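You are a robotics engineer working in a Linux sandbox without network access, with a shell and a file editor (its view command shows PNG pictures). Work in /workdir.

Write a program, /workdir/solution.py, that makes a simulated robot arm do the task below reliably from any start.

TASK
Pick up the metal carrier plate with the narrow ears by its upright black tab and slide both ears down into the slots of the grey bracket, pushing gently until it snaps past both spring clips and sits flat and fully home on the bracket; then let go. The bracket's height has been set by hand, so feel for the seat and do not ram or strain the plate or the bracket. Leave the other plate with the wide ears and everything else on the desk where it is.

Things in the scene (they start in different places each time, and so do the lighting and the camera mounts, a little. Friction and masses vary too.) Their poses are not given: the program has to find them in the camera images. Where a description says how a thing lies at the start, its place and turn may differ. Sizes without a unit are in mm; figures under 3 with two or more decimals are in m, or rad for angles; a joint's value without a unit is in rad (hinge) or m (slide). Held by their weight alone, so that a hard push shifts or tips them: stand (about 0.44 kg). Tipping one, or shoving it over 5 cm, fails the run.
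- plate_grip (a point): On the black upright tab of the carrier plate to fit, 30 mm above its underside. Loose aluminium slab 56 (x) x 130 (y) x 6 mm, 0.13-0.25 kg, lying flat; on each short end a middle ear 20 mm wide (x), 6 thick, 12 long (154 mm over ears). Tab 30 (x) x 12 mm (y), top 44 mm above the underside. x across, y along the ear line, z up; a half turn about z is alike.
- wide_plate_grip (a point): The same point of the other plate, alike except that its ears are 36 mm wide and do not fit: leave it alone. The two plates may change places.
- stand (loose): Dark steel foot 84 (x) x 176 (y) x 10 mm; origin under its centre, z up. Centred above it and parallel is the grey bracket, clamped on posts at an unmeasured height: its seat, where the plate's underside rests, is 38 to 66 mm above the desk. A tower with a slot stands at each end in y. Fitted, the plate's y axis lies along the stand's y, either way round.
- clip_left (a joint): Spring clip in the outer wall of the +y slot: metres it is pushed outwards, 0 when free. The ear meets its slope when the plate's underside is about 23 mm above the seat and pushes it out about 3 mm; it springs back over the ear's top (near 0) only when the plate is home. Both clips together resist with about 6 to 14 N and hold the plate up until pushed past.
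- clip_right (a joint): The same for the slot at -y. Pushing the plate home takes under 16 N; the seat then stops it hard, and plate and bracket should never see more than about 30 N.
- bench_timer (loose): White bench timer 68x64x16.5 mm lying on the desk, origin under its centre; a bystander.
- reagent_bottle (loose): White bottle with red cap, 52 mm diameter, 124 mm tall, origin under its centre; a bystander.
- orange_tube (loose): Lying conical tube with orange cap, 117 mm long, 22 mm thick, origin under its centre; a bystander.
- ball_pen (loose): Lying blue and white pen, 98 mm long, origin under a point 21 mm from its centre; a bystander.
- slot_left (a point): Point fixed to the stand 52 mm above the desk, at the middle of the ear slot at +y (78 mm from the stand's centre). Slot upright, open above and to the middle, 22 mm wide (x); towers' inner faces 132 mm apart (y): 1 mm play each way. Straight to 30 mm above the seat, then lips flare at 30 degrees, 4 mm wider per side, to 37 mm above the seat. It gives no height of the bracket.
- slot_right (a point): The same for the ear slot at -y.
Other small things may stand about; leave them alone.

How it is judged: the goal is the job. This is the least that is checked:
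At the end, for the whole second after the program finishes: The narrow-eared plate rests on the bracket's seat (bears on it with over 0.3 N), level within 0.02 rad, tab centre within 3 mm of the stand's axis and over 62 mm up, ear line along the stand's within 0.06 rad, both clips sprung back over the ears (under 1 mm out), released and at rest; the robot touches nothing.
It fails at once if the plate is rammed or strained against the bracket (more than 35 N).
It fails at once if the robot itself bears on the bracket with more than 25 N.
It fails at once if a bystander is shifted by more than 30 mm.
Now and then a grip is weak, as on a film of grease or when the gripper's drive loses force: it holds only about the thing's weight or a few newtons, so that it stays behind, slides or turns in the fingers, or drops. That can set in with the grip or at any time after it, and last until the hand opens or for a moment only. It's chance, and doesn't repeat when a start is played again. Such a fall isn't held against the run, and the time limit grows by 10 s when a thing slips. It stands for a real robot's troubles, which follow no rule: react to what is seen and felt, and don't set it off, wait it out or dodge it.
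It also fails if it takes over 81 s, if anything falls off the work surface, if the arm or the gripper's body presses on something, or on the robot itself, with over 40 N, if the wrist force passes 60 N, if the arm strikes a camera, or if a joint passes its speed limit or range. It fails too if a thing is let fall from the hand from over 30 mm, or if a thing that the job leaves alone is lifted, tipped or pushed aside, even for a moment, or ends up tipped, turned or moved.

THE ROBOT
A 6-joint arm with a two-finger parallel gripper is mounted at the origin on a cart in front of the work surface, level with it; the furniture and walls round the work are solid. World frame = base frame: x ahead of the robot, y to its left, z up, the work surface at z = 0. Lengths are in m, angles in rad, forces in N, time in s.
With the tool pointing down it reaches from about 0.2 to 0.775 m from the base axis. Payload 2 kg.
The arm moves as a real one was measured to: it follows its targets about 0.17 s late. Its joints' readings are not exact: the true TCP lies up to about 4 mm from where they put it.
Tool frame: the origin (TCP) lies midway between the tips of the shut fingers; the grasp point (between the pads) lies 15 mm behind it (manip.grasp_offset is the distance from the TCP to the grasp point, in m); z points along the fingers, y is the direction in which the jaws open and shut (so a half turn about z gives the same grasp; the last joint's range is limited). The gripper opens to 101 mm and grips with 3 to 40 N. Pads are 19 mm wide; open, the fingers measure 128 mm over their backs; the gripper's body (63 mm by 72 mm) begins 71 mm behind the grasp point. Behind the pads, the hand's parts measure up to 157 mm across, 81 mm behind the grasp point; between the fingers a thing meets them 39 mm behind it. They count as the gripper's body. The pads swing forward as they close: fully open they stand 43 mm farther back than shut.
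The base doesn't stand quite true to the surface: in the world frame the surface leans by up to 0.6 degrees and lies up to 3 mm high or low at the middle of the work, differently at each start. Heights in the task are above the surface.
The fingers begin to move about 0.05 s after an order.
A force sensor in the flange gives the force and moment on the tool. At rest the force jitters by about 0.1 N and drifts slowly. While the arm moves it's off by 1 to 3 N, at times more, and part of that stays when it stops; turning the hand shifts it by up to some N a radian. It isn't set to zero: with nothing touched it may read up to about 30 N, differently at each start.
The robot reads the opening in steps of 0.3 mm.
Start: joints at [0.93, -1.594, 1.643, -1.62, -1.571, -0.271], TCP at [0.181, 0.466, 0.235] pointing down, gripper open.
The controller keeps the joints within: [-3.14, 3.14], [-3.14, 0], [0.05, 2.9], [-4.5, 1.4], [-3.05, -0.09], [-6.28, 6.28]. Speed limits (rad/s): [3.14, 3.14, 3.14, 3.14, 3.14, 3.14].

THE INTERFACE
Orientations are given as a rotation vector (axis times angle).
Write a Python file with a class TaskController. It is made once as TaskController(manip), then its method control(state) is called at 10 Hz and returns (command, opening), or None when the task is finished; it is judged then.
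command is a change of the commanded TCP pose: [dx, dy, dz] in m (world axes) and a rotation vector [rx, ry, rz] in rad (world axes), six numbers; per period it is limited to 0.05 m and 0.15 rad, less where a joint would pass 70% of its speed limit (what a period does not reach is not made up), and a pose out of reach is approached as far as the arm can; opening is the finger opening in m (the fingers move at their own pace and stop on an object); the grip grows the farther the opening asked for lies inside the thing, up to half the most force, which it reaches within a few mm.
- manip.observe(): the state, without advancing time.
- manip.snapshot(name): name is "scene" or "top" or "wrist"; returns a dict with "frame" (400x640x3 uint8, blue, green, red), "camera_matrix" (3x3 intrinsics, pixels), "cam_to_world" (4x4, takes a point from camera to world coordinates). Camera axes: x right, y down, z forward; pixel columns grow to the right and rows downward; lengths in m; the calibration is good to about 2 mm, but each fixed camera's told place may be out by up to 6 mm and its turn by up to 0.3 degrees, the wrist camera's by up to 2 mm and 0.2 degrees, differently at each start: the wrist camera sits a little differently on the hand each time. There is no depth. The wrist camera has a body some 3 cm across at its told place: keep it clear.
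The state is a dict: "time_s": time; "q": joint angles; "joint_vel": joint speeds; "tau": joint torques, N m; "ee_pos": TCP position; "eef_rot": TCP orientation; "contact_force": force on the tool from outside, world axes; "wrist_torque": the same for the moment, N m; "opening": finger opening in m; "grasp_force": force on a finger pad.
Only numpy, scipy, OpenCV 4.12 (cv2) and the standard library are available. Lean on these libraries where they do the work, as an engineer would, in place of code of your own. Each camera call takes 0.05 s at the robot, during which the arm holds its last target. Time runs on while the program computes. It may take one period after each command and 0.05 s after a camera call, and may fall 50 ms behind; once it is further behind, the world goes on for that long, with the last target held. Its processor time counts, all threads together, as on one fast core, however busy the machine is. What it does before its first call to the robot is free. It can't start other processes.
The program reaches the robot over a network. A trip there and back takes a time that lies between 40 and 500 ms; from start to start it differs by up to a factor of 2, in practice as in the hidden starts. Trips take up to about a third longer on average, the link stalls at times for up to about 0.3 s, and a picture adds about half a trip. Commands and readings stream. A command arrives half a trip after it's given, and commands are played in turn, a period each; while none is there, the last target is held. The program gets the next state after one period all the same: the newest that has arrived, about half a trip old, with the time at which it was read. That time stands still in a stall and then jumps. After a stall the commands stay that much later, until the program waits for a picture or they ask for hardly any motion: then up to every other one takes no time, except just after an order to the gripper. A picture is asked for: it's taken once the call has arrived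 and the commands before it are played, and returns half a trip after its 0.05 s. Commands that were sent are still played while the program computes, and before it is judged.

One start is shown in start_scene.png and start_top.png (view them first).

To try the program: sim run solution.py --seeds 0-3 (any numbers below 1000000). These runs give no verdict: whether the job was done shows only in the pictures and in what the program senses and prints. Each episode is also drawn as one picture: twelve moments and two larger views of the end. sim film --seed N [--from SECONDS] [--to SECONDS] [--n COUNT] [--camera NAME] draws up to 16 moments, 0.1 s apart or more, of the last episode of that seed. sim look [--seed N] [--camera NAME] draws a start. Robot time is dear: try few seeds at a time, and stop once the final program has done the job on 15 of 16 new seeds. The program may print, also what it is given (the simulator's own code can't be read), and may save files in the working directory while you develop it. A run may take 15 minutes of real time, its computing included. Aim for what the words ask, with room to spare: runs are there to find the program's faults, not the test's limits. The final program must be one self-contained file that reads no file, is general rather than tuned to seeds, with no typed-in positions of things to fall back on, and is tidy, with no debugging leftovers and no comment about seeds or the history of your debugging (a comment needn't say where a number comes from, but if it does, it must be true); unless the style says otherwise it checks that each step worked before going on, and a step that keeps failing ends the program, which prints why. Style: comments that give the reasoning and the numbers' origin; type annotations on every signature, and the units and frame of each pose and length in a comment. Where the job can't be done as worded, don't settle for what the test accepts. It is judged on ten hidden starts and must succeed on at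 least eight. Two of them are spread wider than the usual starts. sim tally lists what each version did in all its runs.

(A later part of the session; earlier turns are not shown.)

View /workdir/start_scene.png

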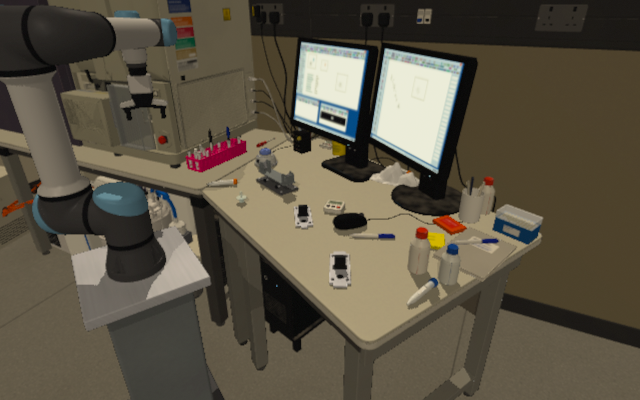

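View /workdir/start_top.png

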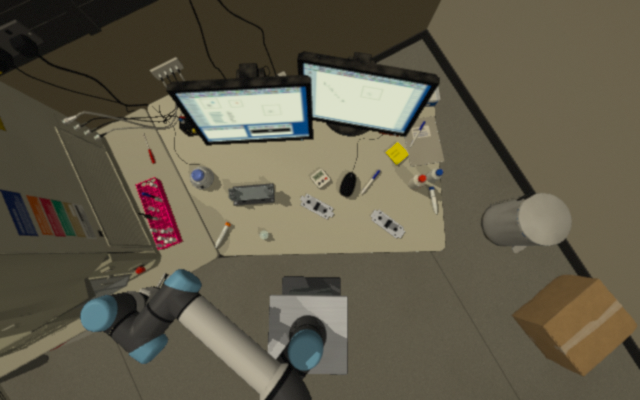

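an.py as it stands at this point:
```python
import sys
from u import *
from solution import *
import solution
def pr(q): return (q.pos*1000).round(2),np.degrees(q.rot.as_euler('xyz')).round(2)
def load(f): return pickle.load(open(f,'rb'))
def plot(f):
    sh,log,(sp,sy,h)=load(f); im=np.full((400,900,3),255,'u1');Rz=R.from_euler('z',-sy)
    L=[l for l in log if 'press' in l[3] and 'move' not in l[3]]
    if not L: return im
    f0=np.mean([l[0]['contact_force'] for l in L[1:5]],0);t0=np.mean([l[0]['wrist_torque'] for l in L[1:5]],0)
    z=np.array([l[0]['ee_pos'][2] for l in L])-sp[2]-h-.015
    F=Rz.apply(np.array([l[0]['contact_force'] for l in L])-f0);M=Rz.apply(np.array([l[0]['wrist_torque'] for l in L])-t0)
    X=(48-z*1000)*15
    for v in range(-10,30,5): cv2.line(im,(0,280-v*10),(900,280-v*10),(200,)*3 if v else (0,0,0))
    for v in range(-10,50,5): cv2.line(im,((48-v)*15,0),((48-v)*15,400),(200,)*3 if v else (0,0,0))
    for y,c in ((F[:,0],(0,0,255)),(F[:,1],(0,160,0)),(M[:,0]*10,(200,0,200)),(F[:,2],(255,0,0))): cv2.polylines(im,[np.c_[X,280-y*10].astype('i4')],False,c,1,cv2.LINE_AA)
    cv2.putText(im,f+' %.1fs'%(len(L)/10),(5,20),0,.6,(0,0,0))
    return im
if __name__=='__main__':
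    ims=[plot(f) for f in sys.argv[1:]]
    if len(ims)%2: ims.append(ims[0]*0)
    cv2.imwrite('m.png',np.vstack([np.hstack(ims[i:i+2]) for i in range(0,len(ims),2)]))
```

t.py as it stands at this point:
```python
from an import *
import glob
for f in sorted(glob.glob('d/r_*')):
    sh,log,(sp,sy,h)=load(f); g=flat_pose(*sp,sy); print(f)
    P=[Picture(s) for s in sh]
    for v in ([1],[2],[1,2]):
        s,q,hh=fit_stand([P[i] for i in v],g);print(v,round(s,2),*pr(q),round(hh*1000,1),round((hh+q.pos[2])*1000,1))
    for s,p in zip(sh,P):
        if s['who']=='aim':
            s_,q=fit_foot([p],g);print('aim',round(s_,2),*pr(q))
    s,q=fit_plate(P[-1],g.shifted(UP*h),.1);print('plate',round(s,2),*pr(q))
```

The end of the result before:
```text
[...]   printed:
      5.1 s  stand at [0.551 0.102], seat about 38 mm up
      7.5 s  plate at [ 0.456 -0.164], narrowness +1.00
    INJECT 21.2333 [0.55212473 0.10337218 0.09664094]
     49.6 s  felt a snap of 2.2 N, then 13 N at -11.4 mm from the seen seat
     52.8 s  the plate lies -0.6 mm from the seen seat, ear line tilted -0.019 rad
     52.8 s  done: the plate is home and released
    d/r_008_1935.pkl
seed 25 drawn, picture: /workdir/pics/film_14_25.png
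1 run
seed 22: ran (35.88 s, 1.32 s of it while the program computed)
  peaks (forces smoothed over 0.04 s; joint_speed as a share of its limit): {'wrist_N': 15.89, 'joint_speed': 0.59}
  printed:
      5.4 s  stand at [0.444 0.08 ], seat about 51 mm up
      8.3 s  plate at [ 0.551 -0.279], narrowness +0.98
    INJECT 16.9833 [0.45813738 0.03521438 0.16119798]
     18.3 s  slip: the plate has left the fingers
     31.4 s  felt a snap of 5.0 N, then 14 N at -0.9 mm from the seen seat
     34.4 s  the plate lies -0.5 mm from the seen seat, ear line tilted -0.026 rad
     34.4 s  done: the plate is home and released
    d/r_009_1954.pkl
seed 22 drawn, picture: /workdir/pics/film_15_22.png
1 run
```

```bash
cd /workdir; python3 an.py d/r_00[2-9]*; python3 - <<'E'
from an import *
import glob
ims=[]
for f in sorted(glob.glob('d/r_00[6-9]*')):
    sh,log,_=load(f); i=[k for k,s in enumerate(sh) if s['who']=='let_go_and_look']
    ims.append(np.hstack([sh[i[0]]['frame'],cv2.resize(sh[-1]['frame'][40:240,160:480],None,fx=2,fy=2,interpolation=cv2.INTER_CUBIC)]))
cv2.imwrite('m2.png',np.clip(np.vstack(ims)*1.3,0,255))
E
sim tally
```

View /workdir/m.png

View /workdir/m2.png

```text
version 1, probe0.py: 1 runs, on seeds 1; peak wrist force 0 N, highest fall 0 mm, largest shift of a thing to be left alone 0 mm
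version 2, probe1.py: 1 runs, on seeds 1; peak wrist force 1 N, highest fall 0 mm, largest shift of a thing to be left alone 0 mm
version 3, probe2.py: 1 runs, on seeds 1; peak wrist force 21 N, highest fall 0 mm, largest shift of a thing to be left alone 0 mm
version 4, dev.py: 4 runs, on seeds 16,20,22-23; peak wrist force 24 N, highest fall 2 mm, largest shift of a thing to be left alone 0 mm
version 5, dev.py: 4 runs, on seeds 20,23,25,28; peak wrist force 14 N, highest fall 0 mm, largest shift of a thing to be left alone 0 mm
version 6, devA.py: 1 runs, on seeds 23; peak wrist force 12 N, highest fall 81 mm, largest shift of a thing to be left alone 2 mm
version 7, devB.py: 1 runs, on seeds 28; peak wrist force 19 N, highest fall 5 mm, largest shift of a thing to be left alone 0 mm
version 8, devC.py: 1 runs, on seeds 25; peak wrist force 13 N, highest fall 0 mm, largest shift of a thing to be left alone 0 mm
version 9, devD.py: 1 runs, on seeds 22; peak wrist force 16 N, highest fall 53 mm, largest shift of a thing to be left alone 0 mm
The program as it stands hasn't run.
[ WARN:0@0.340] global loadsave.cpp:1063 imwrite_ Unsupported depth image for selected encoder is fallbacked to CV_8U.
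```

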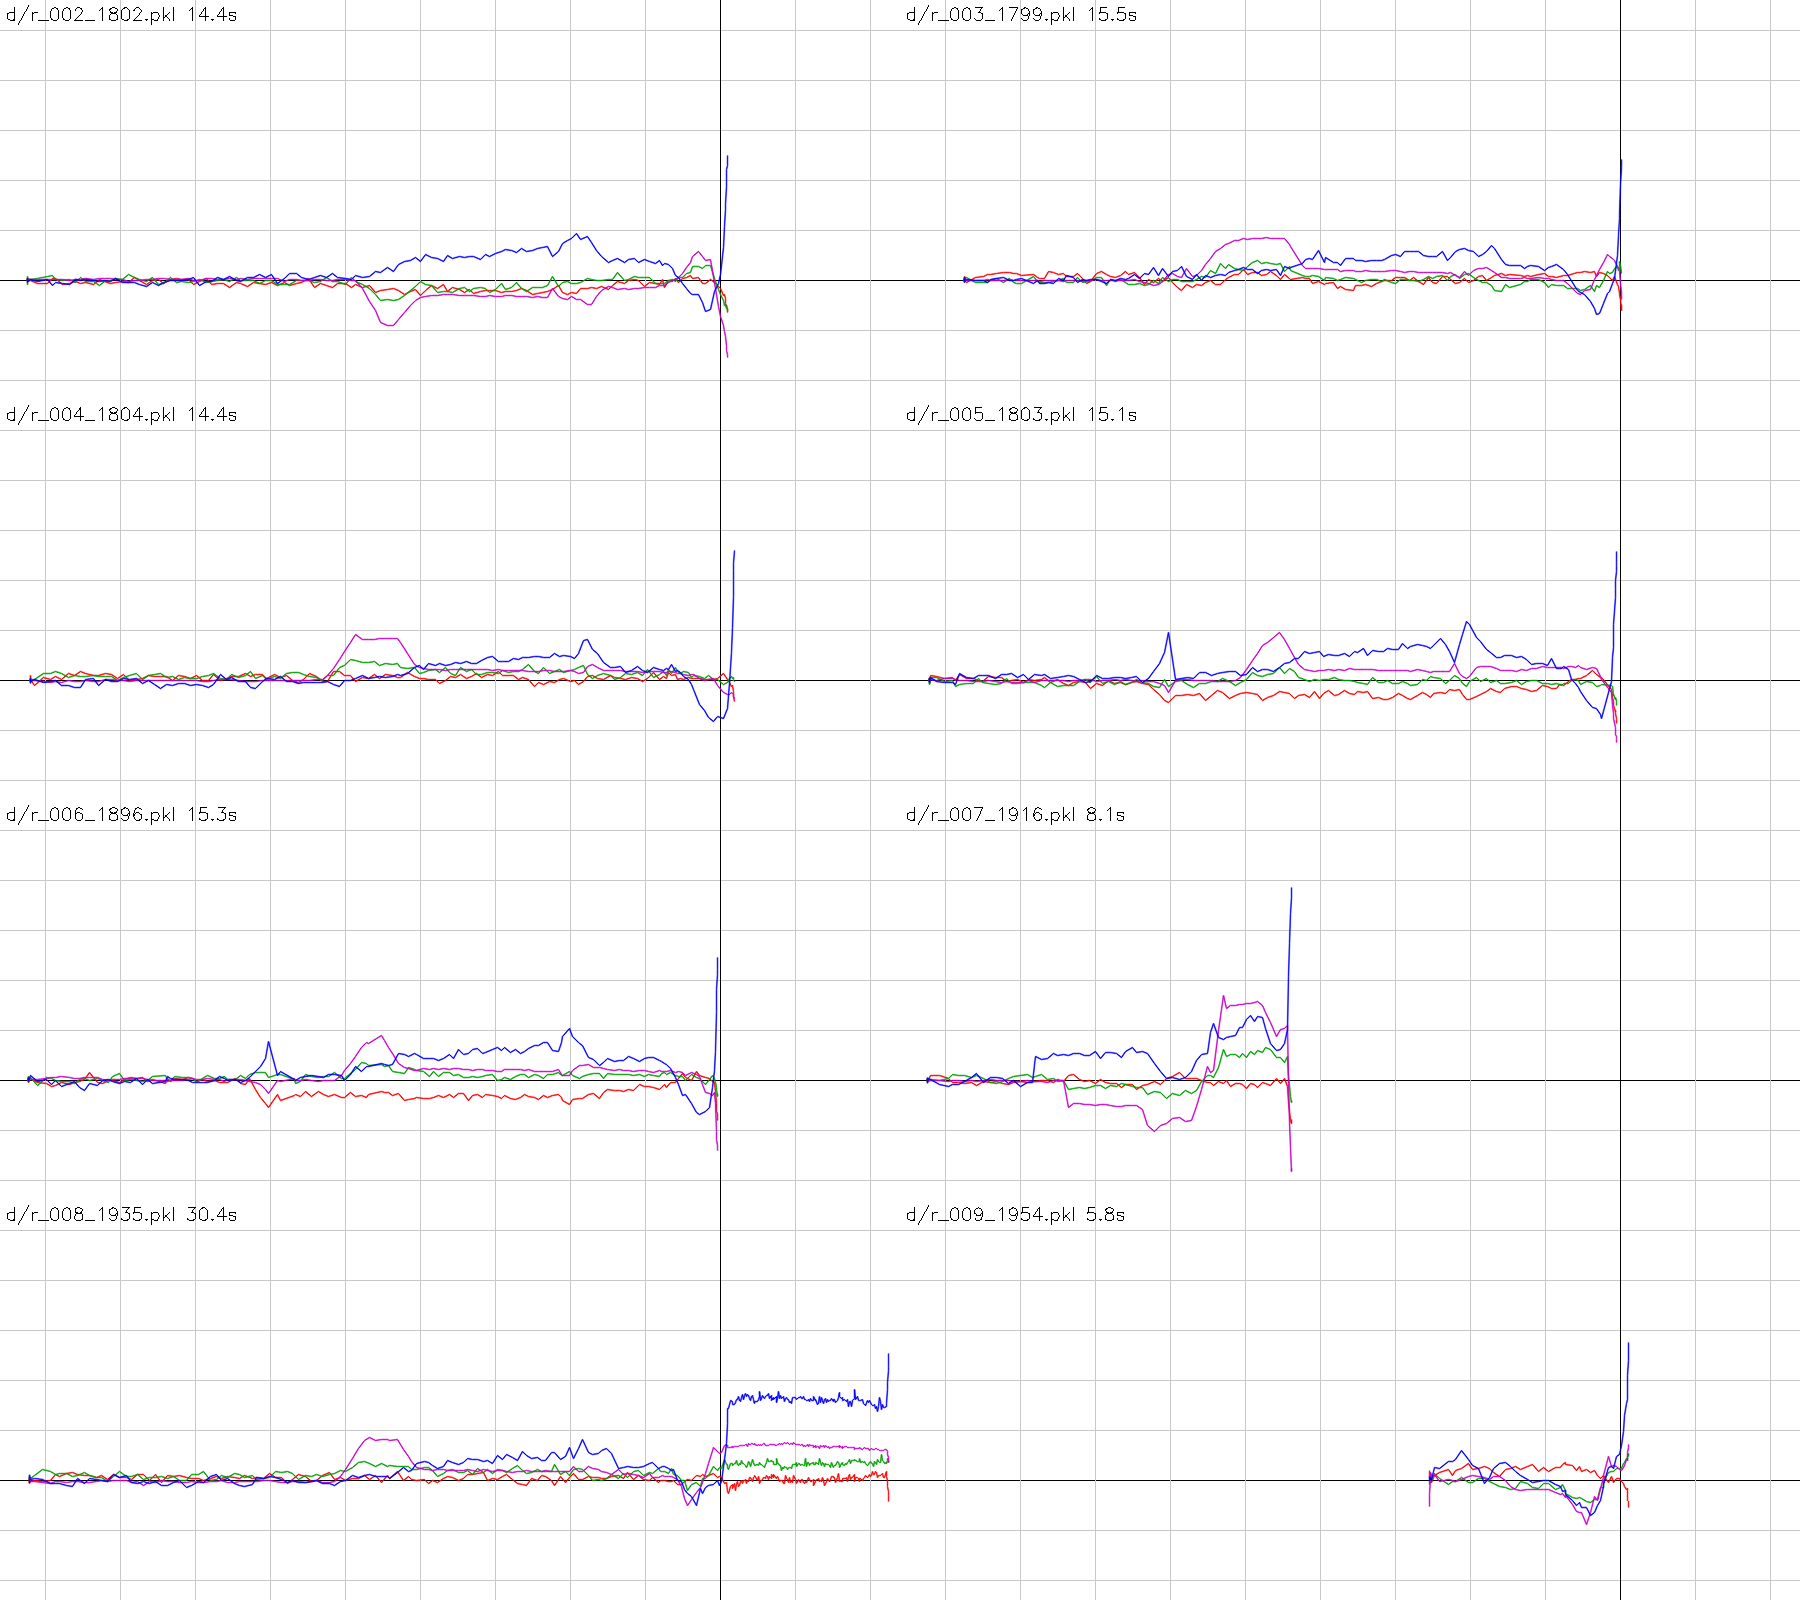

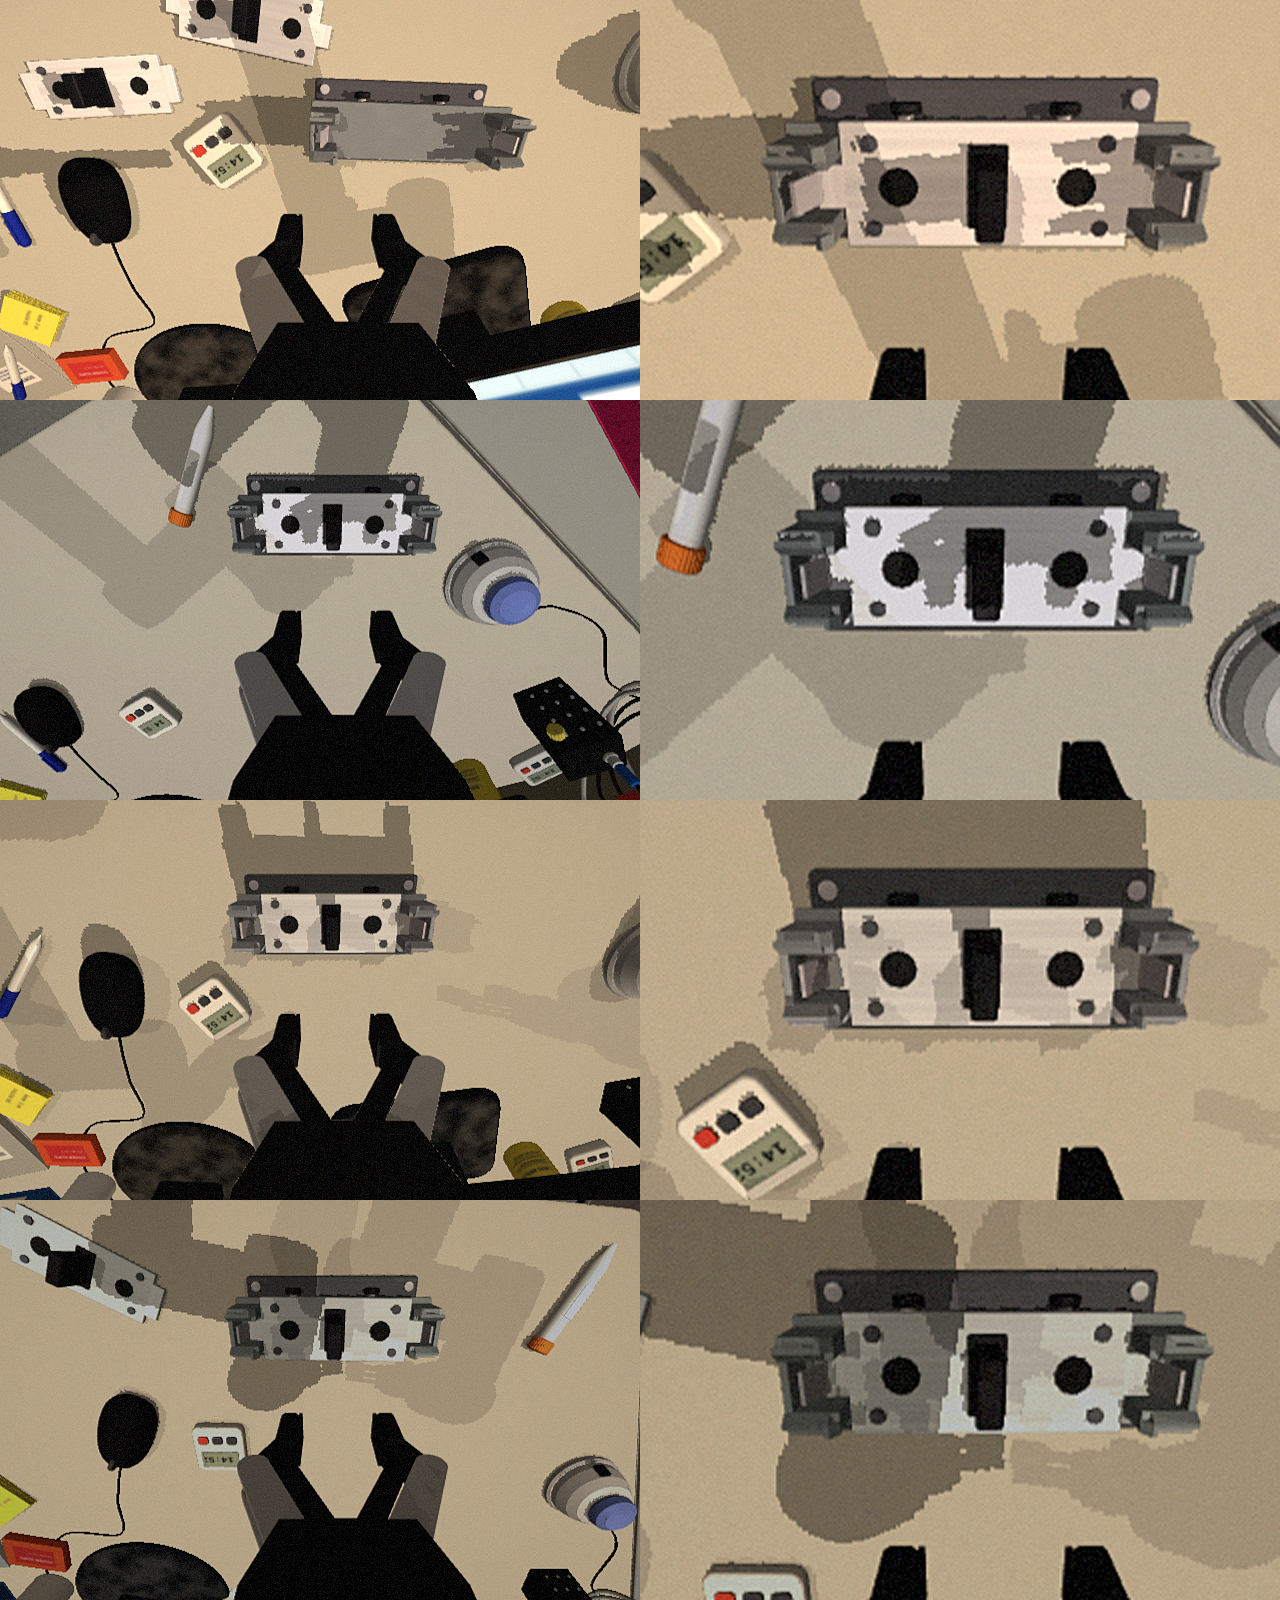

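```bash
cd /workdir; cat > t.py <<'E'
from an import *
import glob
rng=np.random.default_rng(0)
ims=[]
for f in sorted(glob.glob('d/r_*')):
    sh,log,(sp,sy,h)=load(f); g=flat_pose(*sp,sy).shifted(UP*h); p=Picture(sh[-1])
    out=[]
    for k in range(6):
        q=nudged(g,rng.normal(size=6)*[.0005,.0005,.001,0,0,.003]) if k else g
        s,q=fit_plate(p,q,.1); o=g.inv()*q; out.append(np.r_[o.pos*1000,o.rot.as_euler('xyz')[:2]*1000])
    out=np.array(out); print(f,out.mean(0).round(1),out[:,3].round(0))
    if f[4:7] in('000','009','004','008'):
        ims.append(rect(sh[-1],g.pos,g.yaw,g.pos[2]+.006,hx=.035))
cv2.imwrite('m.png',np.vstack([ims[i] for i in (0,3,1,2)]))
E
python3 t.py
```

View /workdir/m.png

```text
d/r_000_1630.pkl [-0.1 -0.1  0.1 -0.6  5.1] [-1. -0. -1. -0. -1. -0.]
d/r_001_1632.pkl [  0.4  -0.1   2.    1.4 -14.2] [2. 1. 1. 1. 2. 1.]
d/r_002_1802.pkl [ -0.1   0.4  -0.4   3.  -15.2] [3. 3. 3. 3. 3. 3.]
d/r_003_1799.pkl [  0.2  -0.2   0.3   2.7 -21.5] [3. 3. 3. 3. 3. 3.]
d/r_004_1804.pkl [ -0.   -0.4  -1.1   2.9 -25.9] [ 6.  6. -1.  1.  0.  6.]
d/r_005_1803.pkl [ 0.3  0.2 -0.2  3.8 -7.7] [4. 4. 4. 4. 4. 4.]
d/r_006_1896.pkl [ -0.1  -0.1  -0.2   2.5 -17.1] [2. 3. 2. 3. 3. 2.]
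d/r_007_1916.pkl [ -0.3  -1.1  -0.5  -1.5 -26.4] [-1. -2. -2. -2. -2. -1.]
d/r_008_1935.pkl [  0.7  -0.6  -0.6 -18.7 -14. ] [-19. -19. -19. -19. -19. -19.]
d/r_009_1954.pkl [  0.5  -0.5  -0.5 -25.8   2.1] [-26. -26. -26. -26. -26. -26.]
```

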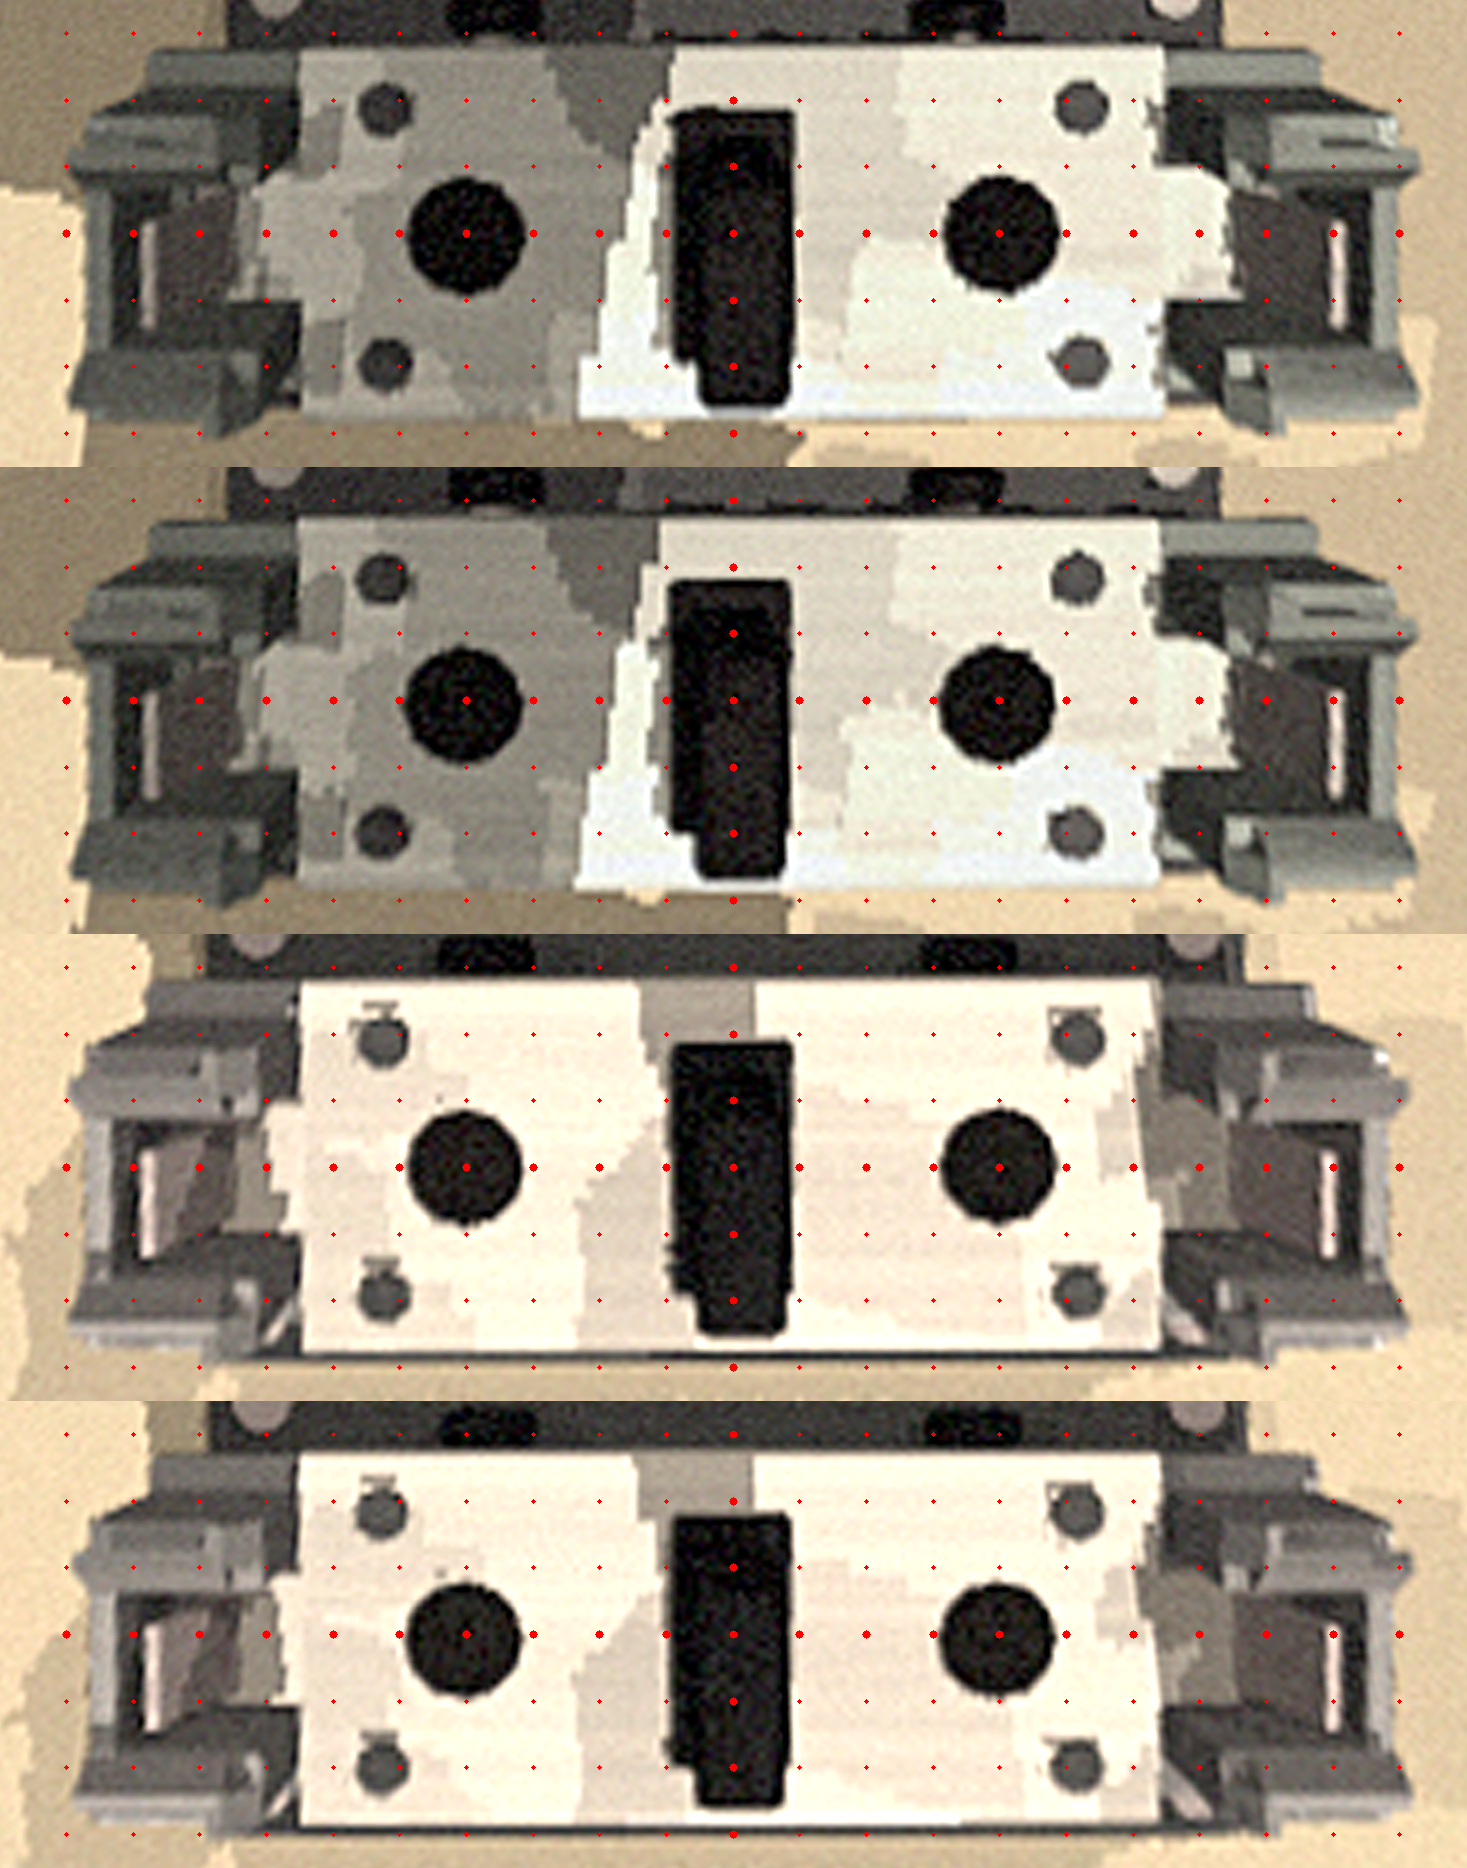

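```bash
cd /workdir; cat > t.py <<'E'
from an import *
import glob
sh,_=pickle.load(open('d/p1.pkl','rb'))
P=[Picture(s) for s in sh]
g=flat_pose(.5597,.2348,.0497,np.radians(20.35))
def free(E,g,views,ax):
    sp=np.full(3,1e-9);sp[ax]=.01
    return fit_edges(views,lambda p:[(E,g*Pose(p,Rotation.identity()))],sp,(2.5,1.5,1.5))*1000
def strip(s,y,z): return np.vstack([line((-5,s*(y-1.1)),(5,s*(y-1.1)),z,(0,s)),line((-5,s*(y+1.1)),(5,s*(y+1.1)),z,(0,-s))])
for s in (1,-1): print(free(strip(s,82.5,26),g,[(p,p.red) for p in P[:4]],[1,2]))
def prof(p,g,s,z=26):
    ys=np.arange(78,88,.1);X,Y=np.meshgrid(np.arange(-5,5.1,1),ys)
    v=sample(p.red,p.project(g.apply(np.c_[X.ravel(),s*Y.ravel(),0*X.ravel()+z]*MM)).reshape(*X.shape,2)).mean(1)
    v=gaussian_filter1d(v,4); r=v[15:-15]-np.maximum(v[:-30],v[30:]); i=r.argmax()
    return round(float(ys[15+i]),1),round(float(r[i]))
for f in sorted(glob.glob('d/r_*')):
    sh,log,(sp,sy,h)=load(f); g=flat_pose(*sp,sy); P=[Picture(s) for s in sh]
    _,q,hh=fit_stand(P[1:3],g); out=[]
    for i in (1,2,-1):
        _,ft=fit_foot([P[i]],g); G=flat_pose(*ft.pos[:2],q.pos[2]+hh,ft.yaw)
        out.append([prof(P[i],G,s) for s in (1,-1)])
    print(f,*out)
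E
python3 t.py
```

```text
[ 0.     -2.5784  9.1569]
[0.     0.2095 1.3824]
d/r_000_1630.pkl [(83.1, 61), (81.8, 33)] [(83.2, 57), (82.0, 29)] [(83.2, 58), (81.7, 33)]
d/r_001_1632.pkl [(83.4, 48), (81.5, 46)] [(83.7, 50), (81.7, 46)] [(83.2, 47), (81.9, 48)]
d/r_002_1802.pkl [(82.2, 60), (82.5, 48)] [(82.3, 58), (82.7, 49)] [(82.4, 57), (82.3, 47)]
d/r_003_1799.pkl [(82.3, 1), (81.7, 54)] [(81.8, 1), (82.0, 51)] [(79.6, 0), (82.0, 55)]
d/r_004_1804.pkl [(83.1, 60), (81.2, 43)] [(83.3, 55), (81.3, 35)] [(83.1, 60), (81.2, 39)]
d/r_005_1803.pkl [(83.3, 80), (79.5, 0)] [(83.6, 64), (80.9, 10)] [(83.1, 78), (79.5, 0)]
d/r_006_1896.pkl [(83.3, 80), (79.5, 0)] [(83.6, 66), (80.9, 11)] [(83.2, 78), (79.7, 0)]
d/r_007_1916.pkl [(82.3, 60), (82.5, 48)] [(82.3, 57), (82.7, 49)] [(82.5, 59), (82.2, 48)]
d/r_008_1935.pkl [(83.1, 60), (81.2, 43)] [(83.3, 55), (81.3, 35)] [(83.1, 59), (81.2, 39)]
d/r_009_1954.pkl [(83.1, 61), (81.7, 35)] [(83.2, 59), (81.8, 29)] [(83.2, 59), (81.6, 33)]
```

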